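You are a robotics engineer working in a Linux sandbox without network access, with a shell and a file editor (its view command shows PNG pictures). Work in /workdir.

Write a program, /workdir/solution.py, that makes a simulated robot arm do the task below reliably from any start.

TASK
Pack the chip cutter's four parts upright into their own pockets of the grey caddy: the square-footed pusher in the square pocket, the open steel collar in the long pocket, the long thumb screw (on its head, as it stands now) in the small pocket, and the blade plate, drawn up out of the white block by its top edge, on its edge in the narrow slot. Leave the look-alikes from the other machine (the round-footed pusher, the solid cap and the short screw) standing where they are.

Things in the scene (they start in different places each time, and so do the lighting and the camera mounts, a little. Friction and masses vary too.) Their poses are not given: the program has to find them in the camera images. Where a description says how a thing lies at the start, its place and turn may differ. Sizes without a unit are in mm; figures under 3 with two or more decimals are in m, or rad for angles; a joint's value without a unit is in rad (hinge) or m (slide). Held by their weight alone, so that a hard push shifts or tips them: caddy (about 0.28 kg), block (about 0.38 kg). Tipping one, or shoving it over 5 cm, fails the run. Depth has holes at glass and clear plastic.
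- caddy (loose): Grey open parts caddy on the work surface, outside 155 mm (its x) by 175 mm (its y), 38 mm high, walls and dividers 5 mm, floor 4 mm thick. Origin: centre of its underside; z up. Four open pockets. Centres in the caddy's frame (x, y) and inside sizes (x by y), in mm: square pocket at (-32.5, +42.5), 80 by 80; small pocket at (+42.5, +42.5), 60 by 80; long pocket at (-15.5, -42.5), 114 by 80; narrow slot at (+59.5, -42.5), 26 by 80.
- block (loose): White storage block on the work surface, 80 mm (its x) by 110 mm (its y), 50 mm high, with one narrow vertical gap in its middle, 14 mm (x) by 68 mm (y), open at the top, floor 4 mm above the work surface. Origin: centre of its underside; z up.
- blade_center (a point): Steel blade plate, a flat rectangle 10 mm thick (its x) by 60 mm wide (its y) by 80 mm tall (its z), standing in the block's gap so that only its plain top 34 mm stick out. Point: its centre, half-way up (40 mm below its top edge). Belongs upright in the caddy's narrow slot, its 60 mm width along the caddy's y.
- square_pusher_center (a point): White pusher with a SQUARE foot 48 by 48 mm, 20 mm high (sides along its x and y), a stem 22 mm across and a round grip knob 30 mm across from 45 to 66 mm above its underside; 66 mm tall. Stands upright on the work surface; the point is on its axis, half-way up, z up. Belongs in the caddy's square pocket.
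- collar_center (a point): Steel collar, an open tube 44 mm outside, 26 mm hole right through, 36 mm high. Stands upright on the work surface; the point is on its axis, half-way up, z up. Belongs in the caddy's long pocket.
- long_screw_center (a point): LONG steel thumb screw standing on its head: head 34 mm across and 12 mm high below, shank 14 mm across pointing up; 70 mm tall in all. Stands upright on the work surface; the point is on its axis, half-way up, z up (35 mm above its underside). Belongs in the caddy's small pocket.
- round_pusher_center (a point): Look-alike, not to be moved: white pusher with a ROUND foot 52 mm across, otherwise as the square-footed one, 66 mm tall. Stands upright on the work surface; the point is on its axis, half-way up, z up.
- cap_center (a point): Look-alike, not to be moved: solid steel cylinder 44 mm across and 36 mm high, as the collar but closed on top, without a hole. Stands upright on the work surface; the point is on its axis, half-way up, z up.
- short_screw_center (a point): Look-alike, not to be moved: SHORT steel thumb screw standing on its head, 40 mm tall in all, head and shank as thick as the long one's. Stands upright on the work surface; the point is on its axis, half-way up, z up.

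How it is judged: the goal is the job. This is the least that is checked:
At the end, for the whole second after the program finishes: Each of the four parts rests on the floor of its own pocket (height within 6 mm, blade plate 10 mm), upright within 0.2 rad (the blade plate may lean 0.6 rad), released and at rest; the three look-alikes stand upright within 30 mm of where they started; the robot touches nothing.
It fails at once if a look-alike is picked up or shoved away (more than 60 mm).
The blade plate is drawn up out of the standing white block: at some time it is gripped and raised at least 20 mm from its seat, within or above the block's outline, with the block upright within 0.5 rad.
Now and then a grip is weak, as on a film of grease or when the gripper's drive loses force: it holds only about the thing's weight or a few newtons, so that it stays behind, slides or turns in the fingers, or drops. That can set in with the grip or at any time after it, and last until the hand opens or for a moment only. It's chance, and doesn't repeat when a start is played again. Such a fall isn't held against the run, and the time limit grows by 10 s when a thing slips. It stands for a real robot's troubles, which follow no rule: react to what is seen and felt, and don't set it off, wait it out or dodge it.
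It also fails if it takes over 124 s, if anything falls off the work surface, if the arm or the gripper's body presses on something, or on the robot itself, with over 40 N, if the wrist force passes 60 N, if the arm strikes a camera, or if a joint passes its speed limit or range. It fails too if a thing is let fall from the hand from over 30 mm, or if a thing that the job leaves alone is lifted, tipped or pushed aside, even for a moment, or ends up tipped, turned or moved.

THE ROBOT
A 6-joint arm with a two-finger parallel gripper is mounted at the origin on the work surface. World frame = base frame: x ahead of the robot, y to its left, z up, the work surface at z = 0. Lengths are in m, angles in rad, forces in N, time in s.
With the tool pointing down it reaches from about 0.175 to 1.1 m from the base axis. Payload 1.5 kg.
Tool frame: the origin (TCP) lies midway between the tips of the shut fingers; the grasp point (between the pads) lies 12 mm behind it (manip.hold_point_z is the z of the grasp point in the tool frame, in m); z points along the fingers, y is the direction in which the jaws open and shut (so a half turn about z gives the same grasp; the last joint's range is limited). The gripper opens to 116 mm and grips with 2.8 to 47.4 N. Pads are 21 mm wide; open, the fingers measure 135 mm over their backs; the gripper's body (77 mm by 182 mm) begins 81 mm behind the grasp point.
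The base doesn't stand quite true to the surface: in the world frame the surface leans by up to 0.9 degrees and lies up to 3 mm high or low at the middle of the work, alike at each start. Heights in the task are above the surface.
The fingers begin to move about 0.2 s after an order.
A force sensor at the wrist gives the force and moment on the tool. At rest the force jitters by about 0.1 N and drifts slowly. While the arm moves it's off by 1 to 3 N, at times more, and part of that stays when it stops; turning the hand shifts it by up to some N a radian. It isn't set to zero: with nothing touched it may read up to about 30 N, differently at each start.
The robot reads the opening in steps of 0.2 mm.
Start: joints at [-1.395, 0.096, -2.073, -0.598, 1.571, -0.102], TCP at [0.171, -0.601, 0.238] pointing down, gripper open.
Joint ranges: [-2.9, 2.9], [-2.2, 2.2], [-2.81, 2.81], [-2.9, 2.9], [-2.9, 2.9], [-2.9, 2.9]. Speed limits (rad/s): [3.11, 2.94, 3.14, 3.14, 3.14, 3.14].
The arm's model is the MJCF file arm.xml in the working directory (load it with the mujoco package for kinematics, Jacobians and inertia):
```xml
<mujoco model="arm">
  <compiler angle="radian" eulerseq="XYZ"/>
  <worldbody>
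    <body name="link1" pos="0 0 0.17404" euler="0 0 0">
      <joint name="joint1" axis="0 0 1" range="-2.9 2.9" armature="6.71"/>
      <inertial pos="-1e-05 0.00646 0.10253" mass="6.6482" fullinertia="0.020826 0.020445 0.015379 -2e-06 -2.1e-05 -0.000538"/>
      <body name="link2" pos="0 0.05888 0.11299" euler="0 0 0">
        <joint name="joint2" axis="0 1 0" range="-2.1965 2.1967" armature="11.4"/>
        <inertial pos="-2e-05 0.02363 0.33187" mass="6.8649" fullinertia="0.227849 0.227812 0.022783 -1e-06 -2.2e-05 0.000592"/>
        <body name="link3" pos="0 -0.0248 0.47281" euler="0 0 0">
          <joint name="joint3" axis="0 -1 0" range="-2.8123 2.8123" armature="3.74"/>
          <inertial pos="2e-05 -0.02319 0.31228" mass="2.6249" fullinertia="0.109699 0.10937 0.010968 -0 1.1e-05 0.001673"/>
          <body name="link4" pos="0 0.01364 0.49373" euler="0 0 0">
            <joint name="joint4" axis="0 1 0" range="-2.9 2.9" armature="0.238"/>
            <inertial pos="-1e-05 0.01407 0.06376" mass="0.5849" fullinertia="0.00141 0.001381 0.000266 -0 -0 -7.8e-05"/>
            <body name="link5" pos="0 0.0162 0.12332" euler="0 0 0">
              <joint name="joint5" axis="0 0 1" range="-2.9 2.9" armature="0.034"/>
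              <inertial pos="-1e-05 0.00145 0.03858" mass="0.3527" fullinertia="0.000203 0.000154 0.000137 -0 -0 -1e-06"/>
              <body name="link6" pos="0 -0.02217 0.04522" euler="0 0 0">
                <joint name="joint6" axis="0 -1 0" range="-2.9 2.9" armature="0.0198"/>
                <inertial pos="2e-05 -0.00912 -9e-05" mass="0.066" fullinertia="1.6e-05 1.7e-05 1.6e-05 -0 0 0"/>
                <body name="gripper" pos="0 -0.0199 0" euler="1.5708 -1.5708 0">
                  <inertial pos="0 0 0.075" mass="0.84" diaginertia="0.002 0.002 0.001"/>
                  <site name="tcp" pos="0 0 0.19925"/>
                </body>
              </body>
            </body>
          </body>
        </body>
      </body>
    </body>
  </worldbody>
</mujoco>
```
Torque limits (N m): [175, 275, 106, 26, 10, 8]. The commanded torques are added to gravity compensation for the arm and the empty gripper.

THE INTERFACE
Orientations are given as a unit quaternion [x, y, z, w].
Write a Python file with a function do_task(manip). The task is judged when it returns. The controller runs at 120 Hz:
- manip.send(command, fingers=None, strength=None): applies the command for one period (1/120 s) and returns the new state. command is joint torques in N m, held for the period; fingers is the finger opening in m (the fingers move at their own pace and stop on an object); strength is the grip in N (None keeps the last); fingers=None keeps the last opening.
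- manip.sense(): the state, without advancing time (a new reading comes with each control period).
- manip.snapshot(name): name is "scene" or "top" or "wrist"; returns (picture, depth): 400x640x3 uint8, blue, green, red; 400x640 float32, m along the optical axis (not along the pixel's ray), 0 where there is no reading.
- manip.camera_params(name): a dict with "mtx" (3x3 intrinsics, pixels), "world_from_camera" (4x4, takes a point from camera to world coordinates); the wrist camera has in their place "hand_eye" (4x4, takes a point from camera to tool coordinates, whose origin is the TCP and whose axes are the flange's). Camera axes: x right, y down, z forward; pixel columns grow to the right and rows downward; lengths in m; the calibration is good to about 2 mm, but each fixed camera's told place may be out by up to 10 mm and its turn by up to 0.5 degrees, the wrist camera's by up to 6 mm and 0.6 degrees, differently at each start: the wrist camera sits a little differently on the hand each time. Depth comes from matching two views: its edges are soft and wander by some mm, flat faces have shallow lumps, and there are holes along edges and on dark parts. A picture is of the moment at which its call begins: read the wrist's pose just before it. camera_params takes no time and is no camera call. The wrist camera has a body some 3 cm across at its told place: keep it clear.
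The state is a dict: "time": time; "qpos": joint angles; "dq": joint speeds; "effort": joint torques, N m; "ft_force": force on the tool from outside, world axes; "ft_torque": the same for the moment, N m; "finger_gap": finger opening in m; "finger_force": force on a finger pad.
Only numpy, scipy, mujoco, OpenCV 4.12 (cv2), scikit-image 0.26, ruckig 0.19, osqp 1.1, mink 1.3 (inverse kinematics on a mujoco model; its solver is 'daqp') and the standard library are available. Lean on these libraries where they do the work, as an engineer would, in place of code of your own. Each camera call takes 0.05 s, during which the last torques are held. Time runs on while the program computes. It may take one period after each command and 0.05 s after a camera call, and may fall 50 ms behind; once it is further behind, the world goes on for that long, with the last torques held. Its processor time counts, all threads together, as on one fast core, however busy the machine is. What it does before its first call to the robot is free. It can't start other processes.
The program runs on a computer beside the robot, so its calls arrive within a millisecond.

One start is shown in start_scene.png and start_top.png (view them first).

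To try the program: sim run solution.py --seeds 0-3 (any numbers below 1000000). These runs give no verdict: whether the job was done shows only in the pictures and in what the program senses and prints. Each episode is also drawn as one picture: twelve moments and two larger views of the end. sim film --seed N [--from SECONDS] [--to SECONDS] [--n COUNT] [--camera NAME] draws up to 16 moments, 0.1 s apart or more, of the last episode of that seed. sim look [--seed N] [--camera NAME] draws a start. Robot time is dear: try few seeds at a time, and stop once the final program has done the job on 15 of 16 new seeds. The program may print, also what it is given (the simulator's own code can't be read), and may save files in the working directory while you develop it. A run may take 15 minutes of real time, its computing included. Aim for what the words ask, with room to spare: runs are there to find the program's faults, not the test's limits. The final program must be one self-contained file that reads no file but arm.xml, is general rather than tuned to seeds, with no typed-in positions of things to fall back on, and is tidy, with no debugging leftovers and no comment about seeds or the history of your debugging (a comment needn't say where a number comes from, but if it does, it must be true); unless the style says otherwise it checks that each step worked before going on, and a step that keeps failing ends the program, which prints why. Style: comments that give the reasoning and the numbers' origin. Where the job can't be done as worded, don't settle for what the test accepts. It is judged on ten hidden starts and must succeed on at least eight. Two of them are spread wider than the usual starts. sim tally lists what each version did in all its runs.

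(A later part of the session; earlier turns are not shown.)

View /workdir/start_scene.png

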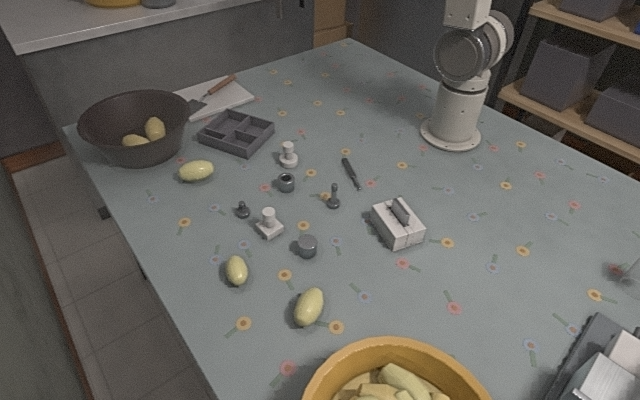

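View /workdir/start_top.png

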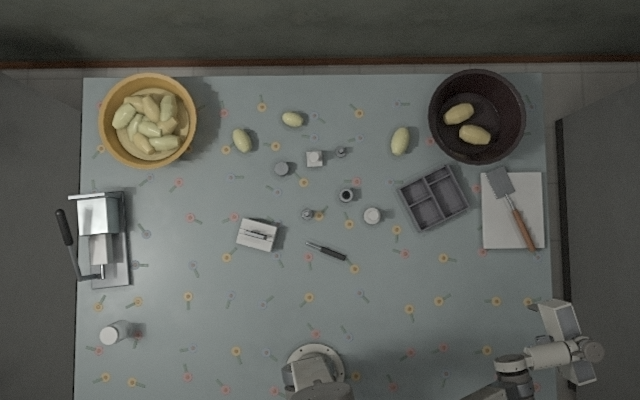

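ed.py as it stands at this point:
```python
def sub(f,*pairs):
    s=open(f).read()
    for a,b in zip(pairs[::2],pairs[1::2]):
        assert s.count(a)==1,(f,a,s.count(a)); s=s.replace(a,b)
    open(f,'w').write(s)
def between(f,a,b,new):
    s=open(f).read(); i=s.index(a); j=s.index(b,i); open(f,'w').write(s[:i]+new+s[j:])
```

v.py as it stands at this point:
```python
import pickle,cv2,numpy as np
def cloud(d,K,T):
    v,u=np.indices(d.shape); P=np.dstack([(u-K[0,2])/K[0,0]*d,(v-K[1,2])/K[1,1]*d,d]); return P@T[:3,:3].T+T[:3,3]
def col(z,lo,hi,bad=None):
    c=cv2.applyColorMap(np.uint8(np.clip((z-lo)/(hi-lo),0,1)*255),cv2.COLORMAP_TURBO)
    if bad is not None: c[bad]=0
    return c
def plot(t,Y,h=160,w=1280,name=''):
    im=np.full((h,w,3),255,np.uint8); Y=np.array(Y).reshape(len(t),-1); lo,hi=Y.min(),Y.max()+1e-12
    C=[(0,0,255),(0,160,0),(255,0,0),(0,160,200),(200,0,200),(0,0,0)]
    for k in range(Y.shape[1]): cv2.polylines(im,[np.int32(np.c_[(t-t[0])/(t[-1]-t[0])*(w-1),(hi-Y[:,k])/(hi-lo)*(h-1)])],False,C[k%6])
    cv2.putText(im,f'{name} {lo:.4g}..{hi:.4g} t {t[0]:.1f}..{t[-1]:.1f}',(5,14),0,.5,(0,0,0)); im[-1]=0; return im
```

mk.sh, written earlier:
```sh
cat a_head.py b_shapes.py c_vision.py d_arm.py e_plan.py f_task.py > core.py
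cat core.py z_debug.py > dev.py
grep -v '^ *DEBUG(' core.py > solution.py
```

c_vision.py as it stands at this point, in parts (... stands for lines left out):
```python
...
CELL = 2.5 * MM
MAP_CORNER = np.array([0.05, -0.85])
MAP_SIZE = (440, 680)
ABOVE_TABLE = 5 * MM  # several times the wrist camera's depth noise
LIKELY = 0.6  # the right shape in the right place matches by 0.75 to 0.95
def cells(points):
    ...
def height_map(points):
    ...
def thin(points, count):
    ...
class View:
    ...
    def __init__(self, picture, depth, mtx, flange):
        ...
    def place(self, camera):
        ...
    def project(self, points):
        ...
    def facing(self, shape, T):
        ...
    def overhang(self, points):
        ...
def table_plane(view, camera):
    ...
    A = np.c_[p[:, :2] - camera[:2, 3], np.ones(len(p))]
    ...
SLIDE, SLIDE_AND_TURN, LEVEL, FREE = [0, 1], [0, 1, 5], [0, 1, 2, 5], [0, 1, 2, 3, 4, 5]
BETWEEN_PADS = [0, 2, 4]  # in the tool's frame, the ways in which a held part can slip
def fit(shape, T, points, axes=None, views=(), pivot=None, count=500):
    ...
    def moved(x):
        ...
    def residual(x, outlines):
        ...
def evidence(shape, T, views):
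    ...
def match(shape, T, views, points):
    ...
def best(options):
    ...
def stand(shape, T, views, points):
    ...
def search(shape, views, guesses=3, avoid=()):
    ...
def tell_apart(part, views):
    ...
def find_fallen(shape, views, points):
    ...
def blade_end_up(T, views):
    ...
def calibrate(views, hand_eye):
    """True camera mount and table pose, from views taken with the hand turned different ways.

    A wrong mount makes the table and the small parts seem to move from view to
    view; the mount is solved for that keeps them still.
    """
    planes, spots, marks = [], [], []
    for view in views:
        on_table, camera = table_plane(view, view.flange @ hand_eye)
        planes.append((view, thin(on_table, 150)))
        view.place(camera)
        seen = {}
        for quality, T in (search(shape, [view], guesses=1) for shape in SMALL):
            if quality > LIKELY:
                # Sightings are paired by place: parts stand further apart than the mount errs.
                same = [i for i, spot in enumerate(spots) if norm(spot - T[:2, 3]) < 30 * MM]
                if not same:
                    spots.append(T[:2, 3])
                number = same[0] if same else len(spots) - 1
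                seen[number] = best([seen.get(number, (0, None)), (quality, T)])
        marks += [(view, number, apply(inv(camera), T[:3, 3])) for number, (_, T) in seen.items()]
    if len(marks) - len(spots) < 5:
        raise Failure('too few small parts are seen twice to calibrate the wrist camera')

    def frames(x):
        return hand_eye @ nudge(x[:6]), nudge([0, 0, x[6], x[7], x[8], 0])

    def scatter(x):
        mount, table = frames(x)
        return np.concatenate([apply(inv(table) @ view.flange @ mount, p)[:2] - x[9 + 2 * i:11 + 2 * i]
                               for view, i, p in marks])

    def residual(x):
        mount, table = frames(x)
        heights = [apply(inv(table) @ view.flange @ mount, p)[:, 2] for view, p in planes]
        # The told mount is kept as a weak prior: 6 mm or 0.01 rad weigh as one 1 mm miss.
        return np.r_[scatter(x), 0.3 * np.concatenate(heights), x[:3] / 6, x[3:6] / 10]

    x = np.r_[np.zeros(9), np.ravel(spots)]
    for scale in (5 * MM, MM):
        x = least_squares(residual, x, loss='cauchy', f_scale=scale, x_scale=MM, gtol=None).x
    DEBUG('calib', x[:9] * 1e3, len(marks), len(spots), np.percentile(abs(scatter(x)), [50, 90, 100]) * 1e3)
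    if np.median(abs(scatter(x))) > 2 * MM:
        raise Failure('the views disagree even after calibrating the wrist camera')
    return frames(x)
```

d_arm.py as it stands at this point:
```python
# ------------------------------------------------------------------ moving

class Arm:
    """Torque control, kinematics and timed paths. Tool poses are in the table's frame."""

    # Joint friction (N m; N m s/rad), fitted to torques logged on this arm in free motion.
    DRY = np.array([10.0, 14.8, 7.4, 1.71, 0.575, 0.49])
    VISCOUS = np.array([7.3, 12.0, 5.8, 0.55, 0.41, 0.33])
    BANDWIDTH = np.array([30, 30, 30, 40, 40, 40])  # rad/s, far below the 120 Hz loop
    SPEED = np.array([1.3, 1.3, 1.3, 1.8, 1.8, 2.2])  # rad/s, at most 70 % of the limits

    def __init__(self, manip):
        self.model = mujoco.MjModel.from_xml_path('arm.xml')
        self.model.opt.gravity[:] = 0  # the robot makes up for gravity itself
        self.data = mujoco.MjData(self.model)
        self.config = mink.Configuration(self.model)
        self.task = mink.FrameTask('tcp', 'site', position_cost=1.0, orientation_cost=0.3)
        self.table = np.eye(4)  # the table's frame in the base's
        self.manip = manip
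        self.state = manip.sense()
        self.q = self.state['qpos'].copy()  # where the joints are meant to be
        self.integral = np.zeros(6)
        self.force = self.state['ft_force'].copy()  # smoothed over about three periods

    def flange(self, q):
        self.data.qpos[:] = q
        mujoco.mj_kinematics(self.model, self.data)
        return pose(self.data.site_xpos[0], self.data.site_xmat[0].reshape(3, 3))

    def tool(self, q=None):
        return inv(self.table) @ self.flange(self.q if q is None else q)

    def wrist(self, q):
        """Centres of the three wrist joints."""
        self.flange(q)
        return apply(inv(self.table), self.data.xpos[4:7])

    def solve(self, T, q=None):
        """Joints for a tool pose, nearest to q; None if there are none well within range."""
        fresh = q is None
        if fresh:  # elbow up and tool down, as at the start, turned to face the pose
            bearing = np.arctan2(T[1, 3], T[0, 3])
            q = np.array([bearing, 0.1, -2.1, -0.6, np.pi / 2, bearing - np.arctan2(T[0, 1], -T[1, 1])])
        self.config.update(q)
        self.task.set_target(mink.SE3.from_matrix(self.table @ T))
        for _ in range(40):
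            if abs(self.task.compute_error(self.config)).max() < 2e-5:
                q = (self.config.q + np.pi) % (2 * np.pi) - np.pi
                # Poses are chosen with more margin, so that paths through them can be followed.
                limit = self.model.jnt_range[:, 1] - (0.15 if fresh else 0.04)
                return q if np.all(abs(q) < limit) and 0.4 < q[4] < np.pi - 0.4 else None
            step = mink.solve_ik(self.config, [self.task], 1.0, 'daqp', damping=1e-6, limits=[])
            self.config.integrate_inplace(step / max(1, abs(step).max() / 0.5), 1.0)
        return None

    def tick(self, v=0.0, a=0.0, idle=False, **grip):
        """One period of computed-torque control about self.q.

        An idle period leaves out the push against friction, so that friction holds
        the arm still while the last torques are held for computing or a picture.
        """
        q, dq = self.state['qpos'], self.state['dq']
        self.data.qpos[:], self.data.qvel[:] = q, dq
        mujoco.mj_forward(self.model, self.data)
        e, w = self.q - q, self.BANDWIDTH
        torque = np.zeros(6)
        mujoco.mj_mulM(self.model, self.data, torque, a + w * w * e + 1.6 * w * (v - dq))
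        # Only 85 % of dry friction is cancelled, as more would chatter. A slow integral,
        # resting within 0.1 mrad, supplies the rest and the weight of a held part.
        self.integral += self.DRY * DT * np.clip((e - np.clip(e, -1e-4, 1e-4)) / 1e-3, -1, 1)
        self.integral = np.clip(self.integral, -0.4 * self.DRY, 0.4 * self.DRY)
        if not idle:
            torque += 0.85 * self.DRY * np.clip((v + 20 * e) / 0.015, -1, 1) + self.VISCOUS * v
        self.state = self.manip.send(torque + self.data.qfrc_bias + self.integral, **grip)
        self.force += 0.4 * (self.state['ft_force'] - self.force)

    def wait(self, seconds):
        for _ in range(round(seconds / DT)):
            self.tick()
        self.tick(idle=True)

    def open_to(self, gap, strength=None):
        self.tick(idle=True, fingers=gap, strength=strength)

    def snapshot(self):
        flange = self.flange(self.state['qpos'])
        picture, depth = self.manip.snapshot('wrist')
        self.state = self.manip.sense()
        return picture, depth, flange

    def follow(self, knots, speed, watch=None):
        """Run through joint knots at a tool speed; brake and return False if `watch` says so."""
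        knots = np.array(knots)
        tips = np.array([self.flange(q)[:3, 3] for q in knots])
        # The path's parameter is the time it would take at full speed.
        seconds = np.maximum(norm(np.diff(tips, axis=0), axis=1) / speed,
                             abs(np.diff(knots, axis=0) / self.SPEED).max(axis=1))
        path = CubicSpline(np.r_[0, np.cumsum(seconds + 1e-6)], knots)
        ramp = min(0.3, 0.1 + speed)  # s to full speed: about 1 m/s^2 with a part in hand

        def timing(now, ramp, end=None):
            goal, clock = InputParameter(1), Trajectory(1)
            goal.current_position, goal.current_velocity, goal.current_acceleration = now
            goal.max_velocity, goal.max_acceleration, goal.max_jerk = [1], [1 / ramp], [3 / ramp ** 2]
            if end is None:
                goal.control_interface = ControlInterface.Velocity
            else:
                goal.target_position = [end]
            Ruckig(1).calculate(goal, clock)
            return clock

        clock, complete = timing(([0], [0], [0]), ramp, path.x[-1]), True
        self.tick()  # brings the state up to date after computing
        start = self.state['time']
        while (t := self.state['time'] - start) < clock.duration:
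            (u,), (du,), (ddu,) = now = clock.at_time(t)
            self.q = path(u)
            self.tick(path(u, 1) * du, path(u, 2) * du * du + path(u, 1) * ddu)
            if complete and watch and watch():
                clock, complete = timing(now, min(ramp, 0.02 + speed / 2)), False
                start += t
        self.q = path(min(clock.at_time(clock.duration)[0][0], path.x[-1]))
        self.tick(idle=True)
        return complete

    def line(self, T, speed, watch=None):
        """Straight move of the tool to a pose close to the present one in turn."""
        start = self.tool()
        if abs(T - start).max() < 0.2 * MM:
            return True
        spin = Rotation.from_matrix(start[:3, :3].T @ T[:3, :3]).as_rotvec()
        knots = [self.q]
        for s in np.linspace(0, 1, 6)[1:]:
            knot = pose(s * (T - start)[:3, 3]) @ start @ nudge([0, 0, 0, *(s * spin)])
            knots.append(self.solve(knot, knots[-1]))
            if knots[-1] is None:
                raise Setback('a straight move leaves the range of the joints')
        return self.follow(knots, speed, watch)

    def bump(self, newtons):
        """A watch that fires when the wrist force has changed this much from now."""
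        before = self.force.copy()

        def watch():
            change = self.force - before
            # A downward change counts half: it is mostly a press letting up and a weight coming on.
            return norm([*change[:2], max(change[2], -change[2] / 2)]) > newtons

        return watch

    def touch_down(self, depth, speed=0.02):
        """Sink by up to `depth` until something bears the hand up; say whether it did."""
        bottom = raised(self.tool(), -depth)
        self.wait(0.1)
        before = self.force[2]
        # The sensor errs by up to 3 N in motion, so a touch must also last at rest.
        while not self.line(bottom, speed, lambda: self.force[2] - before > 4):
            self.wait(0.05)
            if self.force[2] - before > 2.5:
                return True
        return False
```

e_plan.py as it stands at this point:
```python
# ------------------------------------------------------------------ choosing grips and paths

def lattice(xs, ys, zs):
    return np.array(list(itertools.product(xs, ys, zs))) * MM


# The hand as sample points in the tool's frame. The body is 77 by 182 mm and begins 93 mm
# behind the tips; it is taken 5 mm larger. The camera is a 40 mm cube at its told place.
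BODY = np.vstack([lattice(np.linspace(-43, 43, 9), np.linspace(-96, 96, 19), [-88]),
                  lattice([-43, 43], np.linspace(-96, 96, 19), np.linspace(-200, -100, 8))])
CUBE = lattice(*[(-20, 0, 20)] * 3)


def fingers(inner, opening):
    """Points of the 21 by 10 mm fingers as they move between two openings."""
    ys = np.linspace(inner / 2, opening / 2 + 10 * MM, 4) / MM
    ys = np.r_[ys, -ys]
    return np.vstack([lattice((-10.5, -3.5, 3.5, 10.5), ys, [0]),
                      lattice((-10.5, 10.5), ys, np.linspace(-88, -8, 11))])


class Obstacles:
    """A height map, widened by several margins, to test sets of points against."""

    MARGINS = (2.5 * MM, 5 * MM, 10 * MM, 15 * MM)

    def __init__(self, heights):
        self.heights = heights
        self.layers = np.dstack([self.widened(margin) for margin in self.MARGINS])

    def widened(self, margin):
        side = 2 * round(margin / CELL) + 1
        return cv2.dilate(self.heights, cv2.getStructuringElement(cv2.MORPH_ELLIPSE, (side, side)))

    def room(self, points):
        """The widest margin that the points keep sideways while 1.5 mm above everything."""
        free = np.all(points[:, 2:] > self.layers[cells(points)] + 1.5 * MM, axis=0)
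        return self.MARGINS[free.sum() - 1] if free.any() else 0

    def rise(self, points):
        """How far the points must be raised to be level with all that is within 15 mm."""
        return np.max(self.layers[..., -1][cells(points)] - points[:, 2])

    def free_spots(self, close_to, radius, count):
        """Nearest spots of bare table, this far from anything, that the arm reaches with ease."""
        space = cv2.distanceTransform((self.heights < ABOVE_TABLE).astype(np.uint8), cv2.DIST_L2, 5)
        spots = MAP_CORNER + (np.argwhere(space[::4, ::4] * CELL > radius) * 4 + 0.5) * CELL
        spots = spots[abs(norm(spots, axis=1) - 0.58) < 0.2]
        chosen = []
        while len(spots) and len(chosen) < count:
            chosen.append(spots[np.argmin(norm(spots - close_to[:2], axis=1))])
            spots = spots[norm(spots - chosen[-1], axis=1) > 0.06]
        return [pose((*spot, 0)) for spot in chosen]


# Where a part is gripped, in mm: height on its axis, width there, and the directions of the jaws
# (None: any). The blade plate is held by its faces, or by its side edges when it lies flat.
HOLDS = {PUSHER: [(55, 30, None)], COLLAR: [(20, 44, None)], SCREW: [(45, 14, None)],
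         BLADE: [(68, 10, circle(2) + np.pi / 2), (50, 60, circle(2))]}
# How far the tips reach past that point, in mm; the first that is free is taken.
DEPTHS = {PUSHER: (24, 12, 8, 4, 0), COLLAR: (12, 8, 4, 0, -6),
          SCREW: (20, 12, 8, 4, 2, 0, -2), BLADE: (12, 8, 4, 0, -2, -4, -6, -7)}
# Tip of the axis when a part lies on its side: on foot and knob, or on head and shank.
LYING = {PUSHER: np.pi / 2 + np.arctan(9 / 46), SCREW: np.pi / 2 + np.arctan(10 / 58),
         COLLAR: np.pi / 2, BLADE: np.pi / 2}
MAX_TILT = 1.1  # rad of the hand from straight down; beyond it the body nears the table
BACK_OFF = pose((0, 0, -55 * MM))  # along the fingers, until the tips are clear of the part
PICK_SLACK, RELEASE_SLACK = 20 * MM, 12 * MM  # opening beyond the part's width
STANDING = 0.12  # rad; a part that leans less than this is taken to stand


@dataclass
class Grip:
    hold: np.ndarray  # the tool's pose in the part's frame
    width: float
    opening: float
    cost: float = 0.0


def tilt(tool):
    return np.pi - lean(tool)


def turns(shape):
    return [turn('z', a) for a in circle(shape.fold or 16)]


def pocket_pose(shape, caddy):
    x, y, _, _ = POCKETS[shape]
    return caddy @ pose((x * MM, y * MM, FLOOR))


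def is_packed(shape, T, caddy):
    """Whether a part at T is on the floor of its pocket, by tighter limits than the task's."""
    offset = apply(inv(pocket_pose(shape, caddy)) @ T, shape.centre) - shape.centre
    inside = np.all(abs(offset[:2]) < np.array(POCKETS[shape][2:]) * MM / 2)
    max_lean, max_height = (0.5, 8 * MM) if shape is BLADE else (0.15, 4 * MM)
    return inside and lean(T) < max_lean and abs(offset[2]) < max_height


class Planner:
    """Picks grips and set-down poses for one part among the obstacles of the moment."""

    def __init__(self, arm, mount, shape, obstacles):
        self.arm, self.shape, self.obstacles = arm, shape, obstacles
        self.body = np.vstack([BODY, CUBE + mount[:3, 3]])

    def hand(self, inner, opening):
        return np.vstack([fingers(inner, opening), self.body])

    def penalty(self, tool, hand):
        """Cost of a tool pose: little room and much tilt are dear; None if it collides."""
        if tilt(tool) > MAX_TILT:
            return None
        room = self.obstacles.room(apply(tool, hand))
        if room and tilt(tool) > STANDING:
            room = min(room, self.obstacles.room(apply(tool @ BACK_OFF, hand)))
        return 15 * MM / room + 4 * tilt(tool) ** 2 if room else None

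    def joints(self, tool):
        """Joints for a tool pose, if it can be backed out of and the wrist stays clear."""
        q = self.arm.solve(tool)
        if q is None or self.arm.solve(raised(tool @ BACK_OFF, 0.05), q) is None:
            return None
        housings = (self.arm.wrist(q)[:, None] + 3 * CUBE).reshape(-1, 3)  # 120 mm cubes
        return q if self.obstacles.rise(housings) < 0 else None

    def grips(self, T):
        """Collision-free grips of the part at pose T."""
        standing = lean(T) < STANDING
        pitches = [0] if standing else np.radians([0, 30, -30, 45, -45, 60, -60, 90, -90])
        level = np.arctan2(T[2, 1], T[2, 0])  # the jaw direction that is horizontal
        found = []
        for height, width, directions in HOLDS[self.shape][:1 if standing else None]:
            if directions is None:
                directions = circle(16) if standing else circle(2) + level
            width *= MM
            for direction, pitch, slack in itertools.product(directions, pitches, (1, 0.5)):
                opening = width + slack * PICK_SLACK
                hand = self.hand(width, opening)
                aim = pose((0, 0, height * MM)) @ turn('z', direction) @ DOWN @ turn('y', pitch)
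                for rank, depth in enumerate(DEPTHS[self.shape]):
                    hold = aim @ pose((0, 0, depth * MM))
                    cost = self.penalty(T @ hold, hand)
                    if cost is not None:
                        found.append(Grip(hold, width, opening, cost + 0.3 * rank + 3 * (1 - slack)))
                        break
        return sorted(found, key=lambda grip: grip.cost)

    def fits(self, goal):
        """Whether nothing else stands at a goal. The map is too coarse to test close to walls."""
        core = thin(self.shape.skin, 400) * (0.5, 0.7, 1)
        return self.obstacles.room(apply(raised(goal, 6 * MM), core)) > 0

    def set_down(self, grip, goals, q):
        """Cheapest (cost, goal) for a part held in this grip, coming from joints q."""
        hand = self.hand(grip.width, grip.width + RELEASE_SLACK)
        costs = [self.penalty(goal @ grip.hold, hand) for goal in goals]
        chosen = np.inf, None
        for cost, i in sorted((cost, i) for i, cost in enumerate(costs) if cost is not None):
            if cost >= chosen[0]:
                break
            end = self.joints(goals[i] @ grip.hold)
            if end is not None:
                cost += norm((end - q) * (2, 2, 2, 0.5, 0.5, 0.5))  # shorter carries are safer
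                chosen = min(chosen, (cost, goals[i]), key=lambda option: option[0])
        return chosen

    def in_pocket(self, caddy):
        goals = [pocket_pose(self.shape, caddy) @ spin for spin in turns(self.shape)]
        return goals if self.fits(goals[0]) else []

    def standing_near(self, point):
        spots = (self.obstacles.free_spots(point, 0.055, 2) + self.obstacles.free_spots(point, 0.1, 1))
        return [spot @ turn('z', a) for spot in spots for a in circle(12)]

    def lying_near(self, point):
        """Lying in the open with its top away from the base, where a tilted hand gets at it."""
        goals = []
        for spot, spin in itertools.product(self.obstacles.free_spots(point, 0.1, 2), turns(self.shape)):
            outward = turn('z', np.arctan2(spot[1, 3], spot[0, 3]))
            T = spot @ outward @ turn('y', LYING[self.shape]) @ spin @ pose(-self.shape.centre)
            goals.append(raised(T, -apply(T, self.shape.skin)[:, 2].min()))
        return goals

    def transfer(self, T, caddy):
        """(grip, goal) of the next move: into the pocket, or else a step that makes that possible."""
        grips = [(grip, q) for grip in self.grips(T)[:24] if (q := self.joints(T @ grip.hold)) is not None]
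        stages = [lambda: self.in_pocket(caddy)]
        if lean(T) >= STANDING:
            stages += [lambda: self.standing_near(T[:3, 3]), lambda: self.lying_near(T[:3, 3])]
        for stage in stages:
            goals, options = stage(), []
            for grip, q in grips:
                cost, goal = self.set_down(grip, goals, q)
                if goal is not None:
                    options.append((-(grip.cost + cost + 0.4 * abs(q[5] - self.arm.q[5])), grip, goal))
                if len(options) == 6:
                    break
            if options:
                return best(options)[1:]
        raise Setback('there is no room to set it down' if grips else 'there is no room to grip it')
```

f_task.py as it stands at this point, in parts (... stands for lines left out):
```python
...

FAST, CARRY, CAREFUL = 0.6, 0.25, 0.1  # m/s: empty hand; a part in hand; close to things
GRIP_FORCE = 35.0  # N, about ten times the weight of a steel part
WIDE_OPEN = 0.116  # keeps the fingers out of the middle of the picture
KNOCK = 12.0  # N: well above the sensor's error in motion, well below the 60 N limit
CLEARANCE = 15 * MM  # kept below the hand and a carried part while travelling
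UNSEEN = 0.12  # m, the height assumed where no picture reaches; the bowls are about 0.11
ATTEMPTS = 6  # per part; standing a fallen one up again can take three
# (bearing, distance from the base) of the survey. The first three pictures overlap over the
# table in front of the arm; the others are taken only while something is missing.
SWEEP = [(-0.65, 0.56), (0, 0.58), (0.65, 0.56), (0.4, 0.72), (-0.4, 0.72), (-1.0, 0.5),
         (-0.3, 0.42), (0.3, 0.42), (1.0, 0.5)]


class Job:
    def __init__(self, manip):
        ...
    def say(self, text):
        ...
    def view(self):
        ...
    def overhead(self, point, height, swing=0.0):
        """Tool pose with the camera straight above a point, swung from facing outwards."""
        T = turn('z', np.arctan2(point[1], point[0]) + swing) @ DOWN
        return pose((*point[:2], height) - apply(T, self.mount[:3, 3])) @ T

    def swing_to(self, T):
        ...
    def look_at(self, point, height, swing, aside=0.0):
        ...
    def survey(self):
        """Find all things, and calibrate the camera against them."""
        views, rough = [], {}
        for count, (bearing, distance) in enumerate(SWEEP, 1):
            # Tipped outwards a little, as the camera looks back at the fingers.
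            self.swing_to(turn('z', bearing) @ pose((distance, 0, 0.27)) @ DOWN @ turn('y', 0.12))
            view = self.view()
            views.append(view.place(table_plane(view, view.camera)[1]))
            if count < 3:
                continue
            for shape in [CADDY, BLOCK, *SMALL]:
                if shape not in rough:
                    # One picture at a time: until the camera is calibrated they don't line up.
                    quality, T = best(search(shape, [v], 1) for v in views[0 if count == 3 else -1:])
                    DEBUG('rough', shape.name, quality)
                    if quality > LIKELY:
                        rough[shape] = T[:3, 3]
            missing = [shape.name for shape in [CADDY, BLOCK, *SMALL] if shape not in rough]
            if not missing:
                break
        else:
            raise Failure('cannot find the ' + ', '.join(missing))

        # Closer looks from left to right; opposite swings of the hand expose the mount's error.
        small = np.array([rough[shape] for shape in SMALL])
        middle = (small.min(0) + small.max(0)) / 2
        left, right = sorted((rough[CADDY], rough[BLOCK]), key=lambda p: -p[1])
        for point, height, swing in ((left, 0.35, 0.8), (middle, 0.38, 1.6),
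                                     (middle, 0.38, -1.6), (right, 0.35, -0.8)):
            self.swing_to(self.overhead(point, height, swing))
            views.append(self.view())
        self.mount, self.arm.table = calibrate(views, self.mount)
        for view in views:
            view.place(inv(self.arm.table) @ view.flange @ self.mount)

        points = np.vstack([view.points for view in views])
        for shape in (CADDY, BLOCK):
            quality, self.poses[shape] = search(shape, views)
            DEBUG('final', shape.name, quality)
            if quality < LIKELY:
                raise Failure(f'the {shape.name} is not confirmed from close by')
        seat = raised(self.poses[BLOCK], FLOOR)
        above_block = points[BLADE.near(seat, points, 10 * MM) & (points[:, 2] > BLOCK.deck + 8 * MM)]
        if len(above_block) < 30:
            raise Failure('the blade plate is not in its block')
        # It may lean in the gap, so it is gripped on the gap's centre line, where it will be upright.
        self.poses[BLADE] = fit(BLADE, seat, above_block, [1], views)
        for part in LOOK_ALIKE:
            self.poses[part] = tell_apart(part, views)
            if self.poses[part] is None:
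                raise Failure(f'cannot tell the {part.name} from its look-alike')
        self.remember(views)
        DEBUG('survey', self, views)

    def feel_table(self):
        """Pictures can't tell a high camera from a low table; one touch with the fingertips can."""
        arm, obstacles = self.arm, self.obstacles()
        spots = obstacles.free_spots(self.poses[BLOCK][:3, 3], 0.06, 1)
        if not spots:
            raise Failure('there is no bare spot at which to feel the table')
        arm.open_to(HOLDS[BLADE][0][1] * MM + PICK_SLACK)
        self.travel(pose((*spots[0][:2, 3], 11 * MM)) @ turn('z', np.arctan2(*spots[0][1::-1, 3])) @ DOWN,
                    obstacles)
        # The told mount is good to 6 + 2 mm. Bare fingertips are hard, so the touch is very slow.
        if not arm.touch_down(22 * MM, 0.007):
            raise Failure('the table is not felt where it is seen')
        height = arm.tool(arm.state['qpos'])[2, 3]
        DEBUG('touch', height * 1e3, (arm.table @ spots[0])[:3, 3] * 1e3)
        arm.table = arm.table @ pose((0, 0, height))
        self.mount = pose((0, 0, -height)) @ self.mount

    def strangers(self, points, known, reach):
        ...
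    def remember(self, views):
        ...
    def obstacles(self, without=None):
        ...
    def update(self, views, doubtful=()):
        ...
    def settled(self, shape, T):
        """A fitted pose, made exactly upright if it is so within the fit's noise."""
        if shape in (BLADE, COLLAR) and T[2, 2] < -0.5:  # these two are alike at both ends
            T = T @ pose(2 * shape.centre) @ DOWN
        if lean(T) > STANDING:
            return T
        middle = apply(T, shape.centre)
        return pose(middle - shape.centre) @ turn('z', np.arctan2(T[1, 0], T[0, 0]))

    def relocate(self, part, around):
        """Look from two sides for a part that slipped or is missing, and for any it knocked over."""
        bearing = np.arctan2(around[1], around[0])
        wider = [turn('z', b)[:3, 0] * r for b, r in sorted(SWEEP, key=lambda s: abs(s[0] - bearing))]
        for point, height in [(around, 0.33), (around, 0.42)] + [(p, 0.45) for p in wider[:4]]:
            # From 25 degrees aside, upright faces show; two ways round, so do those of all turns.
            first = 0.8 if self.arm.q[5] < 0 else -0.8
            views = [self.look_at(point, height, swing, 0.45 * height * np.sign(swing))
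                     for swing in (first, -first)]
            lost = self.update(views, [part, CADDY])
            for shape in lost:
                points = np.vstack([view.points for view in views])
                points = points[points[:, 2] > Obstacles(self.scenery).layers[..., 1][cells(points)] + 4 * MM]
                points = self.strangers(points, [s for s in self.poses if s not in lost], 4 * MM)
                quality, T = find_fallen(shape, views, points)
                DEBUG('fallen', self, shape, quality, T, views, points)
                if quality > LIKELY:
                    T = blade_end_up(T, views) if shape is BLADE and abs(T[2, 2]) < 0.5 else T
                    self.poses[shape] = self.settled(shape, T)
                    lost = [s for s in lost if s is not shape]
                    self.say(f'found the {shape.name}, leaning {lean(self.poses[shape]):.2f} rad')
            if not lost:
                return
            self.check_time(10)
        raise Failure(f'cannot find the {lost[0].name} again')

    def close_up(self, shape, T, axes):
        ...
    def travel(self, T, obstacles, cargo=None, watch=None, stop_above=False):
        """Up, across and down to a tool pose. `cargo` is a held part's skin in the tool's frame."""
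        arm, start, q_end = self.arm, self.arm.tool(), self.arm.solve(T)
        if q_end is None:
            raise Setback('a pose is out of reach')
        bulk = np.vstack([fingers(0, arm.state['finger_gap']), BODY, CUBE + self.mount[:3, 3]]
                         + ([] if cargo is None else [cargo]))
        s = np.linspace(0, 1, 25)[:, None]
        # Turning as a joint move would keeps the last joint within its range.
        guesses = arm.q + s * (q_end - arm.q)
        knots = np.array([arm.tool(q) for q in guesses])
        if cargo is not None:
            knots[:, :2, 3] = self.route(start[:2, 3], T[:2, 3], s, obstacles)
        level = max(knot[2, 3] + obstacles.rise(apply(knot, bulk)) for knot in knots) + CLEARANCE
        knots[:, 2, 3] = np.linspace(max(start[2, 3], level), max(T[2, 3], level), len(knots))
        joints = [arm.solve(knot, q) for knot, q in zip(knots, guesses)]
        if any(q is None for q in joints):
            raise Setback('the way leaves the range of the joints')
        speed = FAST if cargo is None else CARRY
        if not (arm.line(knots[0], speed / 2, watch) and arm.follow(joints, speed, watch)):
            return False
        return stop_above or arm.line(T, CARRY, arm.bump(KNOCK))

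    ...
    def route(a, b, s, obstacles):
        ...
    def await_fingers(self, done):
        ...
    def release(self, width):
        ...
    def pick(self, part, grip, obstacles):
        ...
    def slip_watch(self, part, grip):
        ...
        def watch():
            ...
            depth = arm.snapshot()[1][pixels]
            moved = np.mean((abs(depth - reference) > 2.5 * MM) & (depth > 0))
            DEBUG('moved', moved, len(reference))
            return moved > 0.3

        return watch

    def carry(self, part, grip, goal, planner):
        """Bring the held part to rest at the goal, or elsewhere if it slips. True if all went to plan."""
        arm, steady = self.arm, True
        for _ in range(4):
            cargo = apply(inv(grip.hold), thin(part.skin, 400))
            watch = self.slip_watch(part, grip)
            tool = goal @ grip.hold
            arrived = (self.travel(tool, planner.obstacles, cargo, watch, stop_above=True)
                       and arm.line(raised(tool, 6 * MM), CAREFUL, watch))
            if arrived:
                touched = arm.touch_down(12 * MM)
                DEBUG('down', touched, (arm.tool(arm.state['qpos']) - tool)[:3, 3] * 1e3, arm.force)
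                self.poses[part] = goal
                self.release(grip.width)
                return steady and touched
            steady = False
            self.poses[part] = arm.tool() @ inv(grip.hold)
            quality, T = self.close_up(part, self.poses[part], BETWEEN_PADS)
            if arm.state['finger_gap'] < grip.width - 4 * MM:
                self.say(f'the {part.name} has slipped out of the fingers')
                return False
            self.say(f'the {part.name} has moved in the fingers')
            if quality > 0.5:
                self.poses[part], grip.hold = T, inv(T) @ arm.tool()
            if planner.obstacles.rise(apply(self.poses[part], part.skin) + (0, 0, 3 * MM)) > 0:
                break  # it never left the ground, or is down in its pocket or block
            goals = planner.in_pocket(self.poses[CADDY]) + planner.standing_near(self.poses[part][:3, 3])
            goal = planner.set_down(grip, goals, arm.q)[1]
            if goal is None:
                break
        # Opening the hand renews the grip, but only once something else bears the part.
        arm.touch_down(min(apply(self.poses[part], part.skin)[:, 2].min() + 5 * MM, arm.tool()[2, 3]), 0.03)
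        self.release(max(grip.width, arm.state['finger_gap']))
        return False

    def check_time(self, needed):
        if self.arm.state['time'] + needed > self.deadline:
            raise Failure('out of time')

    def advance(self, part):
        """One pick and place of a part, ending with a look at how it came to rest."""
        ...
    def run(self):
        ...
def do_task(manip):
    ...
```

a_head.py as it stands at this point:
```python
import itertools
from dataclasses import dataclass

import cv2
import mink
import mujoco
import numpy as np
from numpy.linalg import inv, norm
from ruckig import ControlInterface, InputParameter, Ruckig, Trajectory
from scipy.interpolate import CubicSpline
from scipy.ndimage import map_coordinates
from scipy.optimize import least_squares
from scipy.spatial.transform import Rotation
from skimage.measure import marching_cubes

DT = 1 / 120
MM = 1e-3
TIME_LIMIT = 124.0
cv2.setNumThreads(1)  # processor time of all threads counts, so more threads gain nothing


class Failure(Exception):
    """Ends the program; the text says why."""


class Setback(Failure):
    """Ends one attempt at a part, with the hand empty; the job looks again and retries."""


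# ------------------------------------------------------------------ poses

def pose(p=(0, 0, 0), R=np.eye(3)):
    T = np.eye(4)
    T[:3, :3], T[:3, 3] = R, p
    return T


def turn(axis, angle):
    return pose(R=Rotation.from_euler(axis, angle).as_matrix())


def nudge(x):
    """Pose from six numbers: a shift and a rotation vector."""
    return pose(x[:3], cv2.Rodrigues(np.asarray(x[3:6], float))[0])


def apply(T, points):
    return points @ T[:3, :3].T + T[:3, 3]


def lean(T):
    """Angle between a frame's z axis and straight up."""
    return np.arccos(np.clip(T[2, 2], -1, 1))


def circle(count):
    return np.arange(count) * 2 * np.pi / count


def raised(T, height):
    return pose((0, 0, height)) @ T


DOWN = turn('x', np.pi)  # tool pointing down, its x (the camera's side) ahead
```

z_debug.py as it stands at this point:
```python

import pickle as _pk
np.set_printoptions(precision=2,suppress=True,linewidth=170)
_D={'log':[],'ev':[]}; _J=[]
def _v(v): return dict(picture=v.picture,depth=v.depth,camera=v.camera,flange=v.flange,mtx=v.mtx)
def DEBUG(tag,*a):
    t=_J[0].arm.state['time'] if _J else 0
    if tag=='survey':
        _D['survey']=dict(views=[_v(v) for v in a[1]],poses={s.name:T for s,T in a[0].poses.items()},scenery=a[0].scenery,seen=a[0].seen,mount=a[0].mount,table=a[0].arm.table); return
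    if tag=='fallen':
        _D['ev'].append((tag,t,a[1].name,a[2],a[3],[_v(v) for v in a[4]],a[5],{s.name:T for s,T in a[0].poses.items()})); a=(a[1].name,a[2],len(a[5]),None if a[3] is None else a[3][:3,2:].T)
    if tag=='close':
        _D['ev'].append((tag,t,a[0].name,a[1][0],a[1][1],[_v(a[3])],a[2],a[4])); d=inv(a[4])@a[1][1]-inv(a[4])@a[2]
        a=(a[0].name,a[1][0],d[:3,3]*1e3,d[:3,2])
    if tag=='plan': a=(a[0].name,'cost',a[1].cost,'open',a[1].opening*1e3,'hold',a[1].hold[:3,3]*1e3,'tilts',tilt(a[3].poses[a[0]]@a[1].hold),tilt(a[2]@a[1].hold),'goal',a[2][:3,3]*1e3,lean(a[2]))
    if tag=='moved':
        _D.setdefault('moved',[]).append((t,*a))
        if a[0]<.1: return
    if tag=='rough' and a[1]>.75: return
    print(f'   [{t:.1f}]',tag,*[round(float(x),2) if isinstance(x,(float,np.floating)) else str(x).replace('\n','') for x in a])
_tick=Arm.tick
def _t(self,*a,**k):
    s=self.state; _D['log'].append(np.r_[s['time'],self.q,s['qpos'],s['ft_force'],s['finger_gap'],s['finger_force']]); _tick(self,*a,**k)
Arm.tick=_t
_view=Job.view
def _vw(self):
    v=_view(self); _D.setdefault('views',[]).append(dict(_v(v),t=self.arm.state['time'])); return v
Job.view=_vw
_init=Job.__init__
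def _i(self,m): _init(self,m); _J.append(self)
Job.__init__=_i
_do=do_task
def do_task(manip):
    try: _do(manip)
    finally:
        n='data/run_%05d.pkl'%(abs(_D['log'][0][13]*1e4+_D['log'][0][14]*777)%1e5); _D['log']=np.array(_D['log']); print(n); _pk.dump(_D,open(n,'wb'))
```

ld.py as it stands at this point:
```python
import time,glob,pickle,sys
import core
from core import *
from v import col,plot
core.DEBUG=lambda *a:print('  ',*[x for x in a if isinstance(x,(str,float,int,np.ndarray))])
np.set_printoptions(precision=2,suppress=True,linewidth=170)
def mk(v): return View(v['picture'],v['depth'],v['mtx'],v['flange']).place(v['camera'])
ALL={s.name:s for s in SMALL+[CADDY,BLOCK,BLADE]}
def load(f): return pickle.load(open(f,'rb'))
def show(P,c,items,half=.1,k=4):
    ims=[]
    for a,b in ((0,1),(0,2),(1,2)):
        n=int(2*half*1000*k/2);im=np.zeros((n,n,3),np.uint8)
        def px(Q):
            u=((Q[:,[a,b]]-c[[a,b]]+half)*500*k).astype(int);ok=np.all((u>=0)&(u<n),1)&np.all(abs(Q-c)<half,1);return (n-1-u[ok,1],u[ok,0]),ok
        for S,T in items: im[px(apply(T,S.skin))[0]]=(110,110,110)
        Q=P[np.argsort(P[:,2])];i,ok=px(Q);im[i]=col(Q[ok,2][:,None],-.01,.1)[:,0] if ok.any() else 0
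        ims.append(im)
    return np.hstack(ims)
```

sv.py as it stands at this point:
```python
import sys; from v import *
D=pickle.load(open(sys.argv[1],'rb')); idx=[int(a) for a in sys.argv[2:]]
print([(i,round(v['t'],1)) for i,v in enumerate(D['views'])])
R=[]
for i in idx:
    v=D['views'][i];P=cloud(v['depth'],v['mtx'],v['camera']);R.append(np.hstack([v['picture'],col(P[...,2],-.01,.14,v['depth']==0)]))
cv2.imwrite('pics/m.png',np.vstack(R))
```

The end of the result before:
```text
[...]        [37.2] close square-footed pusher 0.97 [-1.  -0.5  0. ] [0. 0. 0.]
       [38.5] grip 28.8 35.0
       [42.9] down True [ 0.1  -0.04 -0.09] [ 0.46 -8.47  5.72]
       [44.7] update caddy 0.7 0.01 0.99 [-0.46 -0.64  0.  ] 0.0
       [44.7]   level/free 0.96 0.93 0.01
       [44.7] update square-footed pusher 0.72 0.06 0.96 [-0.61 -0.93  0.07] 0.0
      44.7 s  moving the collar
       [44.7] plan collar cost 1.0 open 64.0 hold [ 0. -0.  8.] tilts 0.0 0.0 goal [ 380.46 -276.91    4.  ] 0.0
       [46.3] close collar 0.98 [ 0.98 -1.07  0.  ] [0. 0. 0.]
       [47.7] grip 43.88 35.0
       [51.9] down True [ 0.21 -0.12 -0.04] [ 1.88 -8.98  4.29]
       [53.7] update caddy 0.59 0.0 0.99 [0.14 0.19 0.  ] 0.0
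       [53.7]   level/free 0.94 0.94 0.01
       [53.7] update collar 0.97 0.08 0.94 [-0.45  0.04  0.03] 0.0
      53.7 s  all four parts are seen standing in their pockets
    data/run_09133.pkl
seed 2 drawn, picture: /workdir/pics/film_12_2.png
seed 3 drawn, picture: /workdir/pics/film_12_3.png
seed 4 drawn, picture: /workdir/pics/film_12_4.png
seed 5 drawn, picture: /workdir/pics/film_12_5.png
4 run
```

```bash
cd /workdir; python - <<'E'
from ed import *
sub('c_vision.py',"""        return hand_eye @ nudge(x[:6]), nudge([0, 0, x[6], x[7], x[8], 0])
""","""        # Along the fingers, the mount is left as told: these views can't tell it from the table's height.
        return pose((*x[:2], 0)) @ hand_eye @ nudge([0, 0, 0, *x[2:5]]), nudge([0, 0, *x[5:8], 0])
""","x[9 + 2 * i:11 + 2 * i]","x[8 + 2 * i:10 + 2 * i]","x[:3] / 6, x[3:6] / 10","x[:2] / 6, x[2:5] / 10","np.zeros(9)","np.zeros(8)","x[:9] * 1e3","x[:8] * 1e3")
between('d_arm.py',"    def touch_down","\n\n\n",'''    def touch_down(self, depth, speed, abort=lambda: False):
        """Sink by up to `depth` until something bears the hand up; say whether it did."""
        bottom = raised(self.tool(), -depth)
        self.wait(0.1)
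        before = self.force[2]
        # The sensor errs by up to 3 N in motion, so a touch must also last at rest.
        while not abort() and not self.line(bottom, speed, lambda: self.force[2] - before > 4 or abort()):
            self.wait(0.05)
            if self.force[2] - before > 2.5:
                return True
        return False''')
sub('e_plan.py',"""    def lying_near(""",'''    def as_it_hangs(self, T):
        """Put down on bare table without being turned."""
        low = apply(T, self.shape.skin)[:, 2].min()
        middle = apply(T, self.shape.centre)
        return [pose((*(spot[:2, 3] - middle[:2]), -low)) @ T
                for spot in self.obstacles.free_spots(middle, 0.07, 2)]

    def lying_near(''')
sub('f_task.py',"pose((*spots[0][:2, 3], 11 * MM))","pose((*spots[0][:2, 3], 12 * MM))","touch_down(22 * MM","touch_down(24 * MM",
"""            knots[:, :2, 3] = self.route(start[:2, 3], T[:2, 3], s, obstacles)
""","""            for knot, xy in zip(knots, self.route(start[:2, 3], T[:2, 3], s, obstacles)):
                knot[:] = turn('z', bearing(xy) - bearing(knot[:, 3])) @ knot  # by the base joint alone
                knot[:2, 3] = xy
""","turn('z', np.arctan2(point[1], point[0]) + swing)","turn('z', bearing(point) + swing)",
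"np.arctan2(*spots[0][1::-1, 3])","bearing(spots[0][:, 3])",
"""        bearing = np.arctan2(around[1], around[0])
""","","abs(s[0] - bearing)","abs(s[0] - bearing(around))",
"for count, (bearing, distance) in","for count, (angle, distance) in","turn('z', bearing) @ pose((distance","turn('z', angle) @ pose((distance",
"np.arctan2(T[1, 0], T[0, 0])","bearing(T[:, 0])")
sub('d_arm.py',"""            bearing = np.arctan2(T[1, 3], T[0, 3])
            q = np.array([bearing, 0.1, -2.1, -0.6, np.pi / 2, bearing - np.arctan2(T[0, 1], -T[1, 1])])
""","""            base = bearing(T[:, 3])
            q = np.array([base, 0.1, -2.1, -0.6, np.pi / 2, base - bearing(T[:, 1]) - np.pi / 2])
""")
sub('e_plan.py',"np.arctan2(spot[1, 3], spot[0, 3])","bearing(spot[:, 3])")
sub('a_head.py',"def circle(","def bearing(vector):\n    return np.arctan2(vector[1], vector[0])\n\n\ndef circle(")
between('f_task.py',"    def carry(self","    def check_time",'''    def after_slip(self, part, grip, planner):
        """Measure how the part now hangs; return the handiest place to put it down, if any."""
        arm = self.arm
        quality, T = self.close_up(part, arm.tool() @ inv(grip.hold), BETWEEN_PADS)
        if quality > 0.5:
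            grip.hold = inv(T) @ arm.tool()
        T = arm.tool() @ inv(grip.hold)
        upright = planner.in_pocket(self.poses[CADDY]) + planner.standing_near(T)
        goal = planner.set_down(grip, upright, arm.q)[1]
        return planner.set_down(grip, planner.as_it_hangs(T), arm.q)[1] if goal is None else goal

    def carry(self, part, grip, goal, planner):
        """Bring the held part to rest at the goal, or nearby if it slips. True if all went to plan."""
        arm, origin, steady = self.arm, self.arm.tool(), True

        def dropped():
            return arm.state['finger_gap'] < grip.width - 4 * MM

        for _ in range(4):
            watch = self.slip_watch(part, grip)
            cargo = apply(inv(grip.hold), thin(part.skin, 400))
            try:
                if self.travel(goal @ grip.hold, planner.obstacles, cargo, watch, stop_above=True):
                    tool = goal @ grip.hold
                    steady = steady and arm.line(raised(tool, 6 * MM), CAREFUL, watch)
                    break
                self.say(f'the {part.name} slips')
                self.deadline += SLIP_ALLOWANCE * steady
            except Setback as setback:
                self.say(f'{part.name}: {setback}')
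            steady, tool = False, origin
            if dropped() or abs(arm.tool() - origin)[:2].max() < 5 * MM:
                break  # gone, or still above its old seat, to which it goes back
            goal = self.after_slip(part, grip, planner)
            # With no place to go to, it can only be lowered where it is.
            tool = raised(arm.tool(), -apply(arm.tool() @ inv(grip.hold), part.skin)[:, 2].min())
            if dropped() or goal is None:
                break
        # Opening the hand renews a weak grip, but something else must bear the part first.
        # A weak grip may not pass on the touch, so the way down also ends 4 mm past the
        # expected one, or where the fingertips are about to reach the floor.
        lowest = apply(tool, fingers(grip.width, grip.width))[:, 2].min()
        depth = (arm.tool() - tool)[2, 3] + np.clip(lowest - MM, 0, 4 * MM)
        touched = arm.touch_down(depth, 0.02 if steady else 0.03, dropped)
        DEBUG('down', touched, (arm.tool(arm.state['qpos']) - tool)[:3, 3] * 1e3, arm.force)
        steady = steady and not dropped() and arm.tool()[2, 3] < tool[2, 3] + 3 * MM
        self.poses[part] = (tool if steady else arm.tool()) @ inv(grip.hold)
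        if dropped():
            self.say(f'the {part.name} has left the fingers')
            arm.line(raised(arm.tool(), 40 * MM), CARRY)
        else:
            self.release(grip.width)
        return steady

''')
sub('e_plan.py',"""    def standing_near(self, point):
        spots = (self.obstacles.free_spots(point, 0.055, 2) + self.obstacles.free_spots(point, 0.1, 1))
        return [spot @ turn('z', a) for spot in spots for a in circle(12)]
""","""    def standing_near(self, T):
        spots = self.obstacles.free_spots(T[:, 3], 0.055, 2) + self.obstacles.free_spots(T[:, 3], 0.1, 1)
        return [spot @ turn('z', bearing(T[:, 1]) + a) for spot in spots for a in circle(12)]
""","self.standing_near(T[:3, 3])","self.standing_near(T)")
sub('f_task.py',"ATTEMPTS = 6","SLIP_ALLOWANCE = 10.0  # s, by which the task's time limit grows with a slip\nATTEMPTS = 6")
sub('z_debug.py',"def _v(v): return dict(picture=v.picture,depth=v.depth,","def _v(v): return dict(picture=v.picture,depth=v.depth,",
"print(n); _pk.dump(_D,open(n,'wb'))","""print(n)
        for v in _D.get('views',[])+_D.get('survey',{}).get('views',[])+[v for e in _D['ev'] for v in e[5]]:
            v['picture']=cv2.imencode('.jpg',v['picture'])[1]; v['depth']=cv2.imencode('.png',np.uint16(np.clip(v['depth']*1e4,0,65000)))[1]
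        _pk.dump(_D,open(n,'wb'))""","    if tag=='rough' and","    if tag in('final','pair','  level/free') and _QUIET: return\n    if tag=='update' and a[3]>.85 and _QUIET: return\n    if tag=='close' and a[1]>.85 and abs(a[2]).max()<2.5 and _QUIET: return\n    if tag=='rough' and","_J=[]","_J=[]; _QUIET=True")
sub('ld.py',"def load(f): return pickle.load(open(f,'rb'))","""def load(f):
    D=pickle.load(open(f,'rb'))
    for v in D.get('views',[])+D.get('survey',{}).get('views',[])+[v for e in D['ev'] for v in e[5]]:
        if v['depth'].dtype==np.uint8: v['picture']=cv2.imdecode(v['picture'],1); v['depth']=np.float32(cv2.imdecode(v['depth'],-1)/1e4)
    return D""")
sub('sv.py',"import sys; from v import *","import sys; from v import *; from ld import load","pickle.load(open(sys.argv[1],'rb'))","load(sys.argv[1])")
E
cat > z_inject.py <<'E'

# development only: let parts go in mid-carry. _DROP[name] = distance (m) from the goal at which to let go
_state={'armed':None}
_carry=Job.carry
def _c(self,part,grip,goal,planner):
    if part.name in _DROP: _state['armed']=(goal@grip.hold,_DROP.pop(part.name),grip.width,self.arm.tool())
    try: return _carry(self,part,grip,goal,planner)
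    finally: _state['armed']=None
Job.carry=_c
_tick2=Arm.tick
def _t2(self,*a,**k):
    if _state['armed']:
        T,d,w,T0=_state['armed']
        if norm((self.tool()-T)[:2,3])<d and norm((self.tool()-T0)[:2,3])>.01:
            k['fingers']=w+.008; _state['armed']=None; _state['close']=self.state['time']+.2; print('   INJECT',self.state['time'])
    if _state.get('close') and self.state['time']>_state['close']: k['fingers']=0; _state['close']=None
    _tick2(self,*a,**k)
Arm.tick=_t2
E
sh mk.sh; (cat dev.py z_inject.py; echo "_DROP={'blade plate':.35,'long screw':.11}") > inj.py; sim run inj.py --seeds 2-3
```

```text
seed 2: ran (59.38 s, 5.8 s of it while the program computed)
  peaks (forces smoothed over 0.04 s; joint_speed as a share of its limit): {'wrist_N': 13.68, 'joint_speed': 0.7}
  printed:
       [10.6] calib [  5.3   -0.14  -0.38  -4.12  -4.32  -6.99 -12.41  -4.19] 23 6 [0.54 1.44 3.02]
       [15.7] touch 2.89 [ 471.24 -348.71   -0.69]
      15.7 s  moving the blade plate
       [15.7] plan blade plate cost 1.0 open 30.0 hold [-0.  0. 56.] tilts 0.0 0.0 goal [400.67 303.48   4.  ] 0.0
       [18.9] grip 9.9 34.92
       [19.3] moved 0.99 546
      19.4 s  the blade plate slips
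       [20.1] down False [ 0.3   0.04 -3.88] [ -0.63  -2.51 -11.49]
       [23.6] update caddy 0 0.0 0.0 [0. 0. 0.] 0.0
      23.6 s  moving the blade plate
       [23.6] plan blade plate cost 1.0 open 30.0 hold [ 0. -0. 56.] tilts 0.0 0.0 goal [400.67 303.48   4.  ] 0.0
       [26.4] grip 9.9 34.96
      26.5 s  blade plate: the way leaves the range of the joints
       [26.8] down True [ 0.46 -0.3   0.25] [-2.31 -2.05 -0.49]
       [30.4] update caddy 0 0.0 0.0 [0. 0. 0.] 0.0
      30.4 s  moving the blade plate
       [30.4] plan blade plate cost 1.0 open 30.0 hold [-0.  0. 56.] tilts 0.0 0.0 goal [400.67 303.48   4.  ] 0.0
       [31.8] close blade plate 0.77 [-0.25 -1.43  0.  ] [ 0. -0.  0.]
       [33.1] grip 9.9 35.0
      33.2 s  blade plate: the way leaves the range of the joints
       [33.7] down False [ 0.47  0.   -3.71] [-0.71 -2.4  -7.37]
       [37.2] update caddy 0 0.0 0.0 [0. 0. 0.] 0.0
      37.2 s  moving the blade plate
       [37.2] plan blade plate cost 1.0 open 30.0 hold [ 0. -0. 56.] tilts 0.0 0.0 goal [400.67 303.48   4.  ] 0.0
       [40.0] grip 9.9 34.92
      40.1 s  blade plate: the way leaves the range of the joints
       [40.4] down True [ 0.51 -0.26  0.25] [-2.25 -1.8  -1.43]
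       [43.9] update caddy 0 0.0 0.0 [0. 0. 0.] 0.0
      43.9 s  moving the blade plate
       [43.9] plan blade plate cost 1.0 open 30.0 hold [-0.  0. 56.] tilts 0.0 0.0 goal [400.67 303.48   4.  ] 0.0
       [46.7] grip 9.9 34.99
      46.9 s  blade plate: the way leaves the range of the joints
       [47.1] down True [ 0.6  -0.14  0.26] [-3.44 -0.12  1.09]
       [50.6] update caddy 0 0.0 0.0 [0. 0. 0.] 0.0
      50.6 s  moving the blade plate
       [50.6] plan blade plate cost 1.0 open 30.0 hold [ 0. -0. 56.] tilts 0.0 0.0 goal [400.67 303.48   4.  ] 0.0
       [53.4] grip 9.9 34.93
      53.6 s  blade plate: the way leaves the range of the joints
       [53.8] down True [ 0.49 -0.28  0.24] [-2.98 -0.99 -0.13]
       [57.4] update caddy 0 0.0 0.0 [0. 0. 0.] 0.0
      57.4 s  giving up: the blade plate is not packed after 6 attempts
    data/run_05071.pkl
seed 3: ran (38.28 s, 4.38 s of it while the program computed)
  peaks (forces smoothed over 0.04 s; joint_speed as a share of its limit): {'wrist_N': 21.76, 'joint_speed': 0.7}
  printed:
       [10.3] calib [  0.16  -0.76   2.37   4.25   1.32  -4.16 -12.57  -4.18] 23 6 [0.49 1.53 2.48]
       [16.5] touch -0.02 [291.26 361.23  -7.48]
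      16.5 s  moving the blade plate
       [16.5] plan blade plate cost 1.0 open 30.0 hold [ 0. -0. 56.] tilts 0.0 0.0 goal [ 508.14 -305.87    4.  ] 0.0
       [19.6] grip 9.9 34.96
       INJECT 22.1917
       [22.4] watch gap 0.01
      22.6 s  the blade plate slips
       [22.8] close blade plate 0.04 [11.44 -0.   46.24] [-0.53 -0.    0.15]
       [23.0] down False [ 0.11 -0.01 64.97] [ 3.3  -0.24  0.13]
      23.0 s  the blade plate has left the fingers
       [26.3] update blade plate 1.0 1.0 0.0 [0. 0. 0.] 0.0
       [26.3] fallen blade plate 0.8 5487 [[ 0.99 -0.15 -0.02] [ 0.4  -0.03  0.01]]
       [26.3] rough ends 0.03 0.14
      26.3 s  found the blade plate, leaning 1.56 rad
      26.3 s  moving the blade plate
      26.3 s  blade plate: there is no room to set it down
       [28.9] update blade plate 1.0 0.15 0.8 [1.07 0.98 0.04] 1.56
      28.9 s  moving the blade plate
      28.9 s  blade plate: there is no room to set it down
       [30.9] update blade plate 1.0 0.16 0.8 [-0.71 -0.1  -0.06] 1.56
      30.9 s  moving the blade plate
      30.9 s  blade plate: there is no room to set it down
       [32.8] update blade plate 1.0 0.15 0.79 [ 0.69 -0.35 -0.01] 1.56
      32.8 s  moving the blade plate
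      32.8 s  blade plate: there is no room to set it down
       [34.7] update blade plate 1.0 0.15 0.8 [-0.72  0.83  0.06] 1.56
      34.7 s  moving the blade plate
      34.7 s  blade plate: there is no room to set it down
       [36.7] update blade plate 1.0 0.16 0.8 [-0.26 -1.05 -0.08] 1.56
      36.7 s  giving up: the blade plate is not packed after 6 attempts
    data/run_35898.pkl
seed 2 drawn, picture: /workdir/pics/film_14_2.png
seed 3 drawn, picture: /workdir/pics/film_14_3.png
2 run
```

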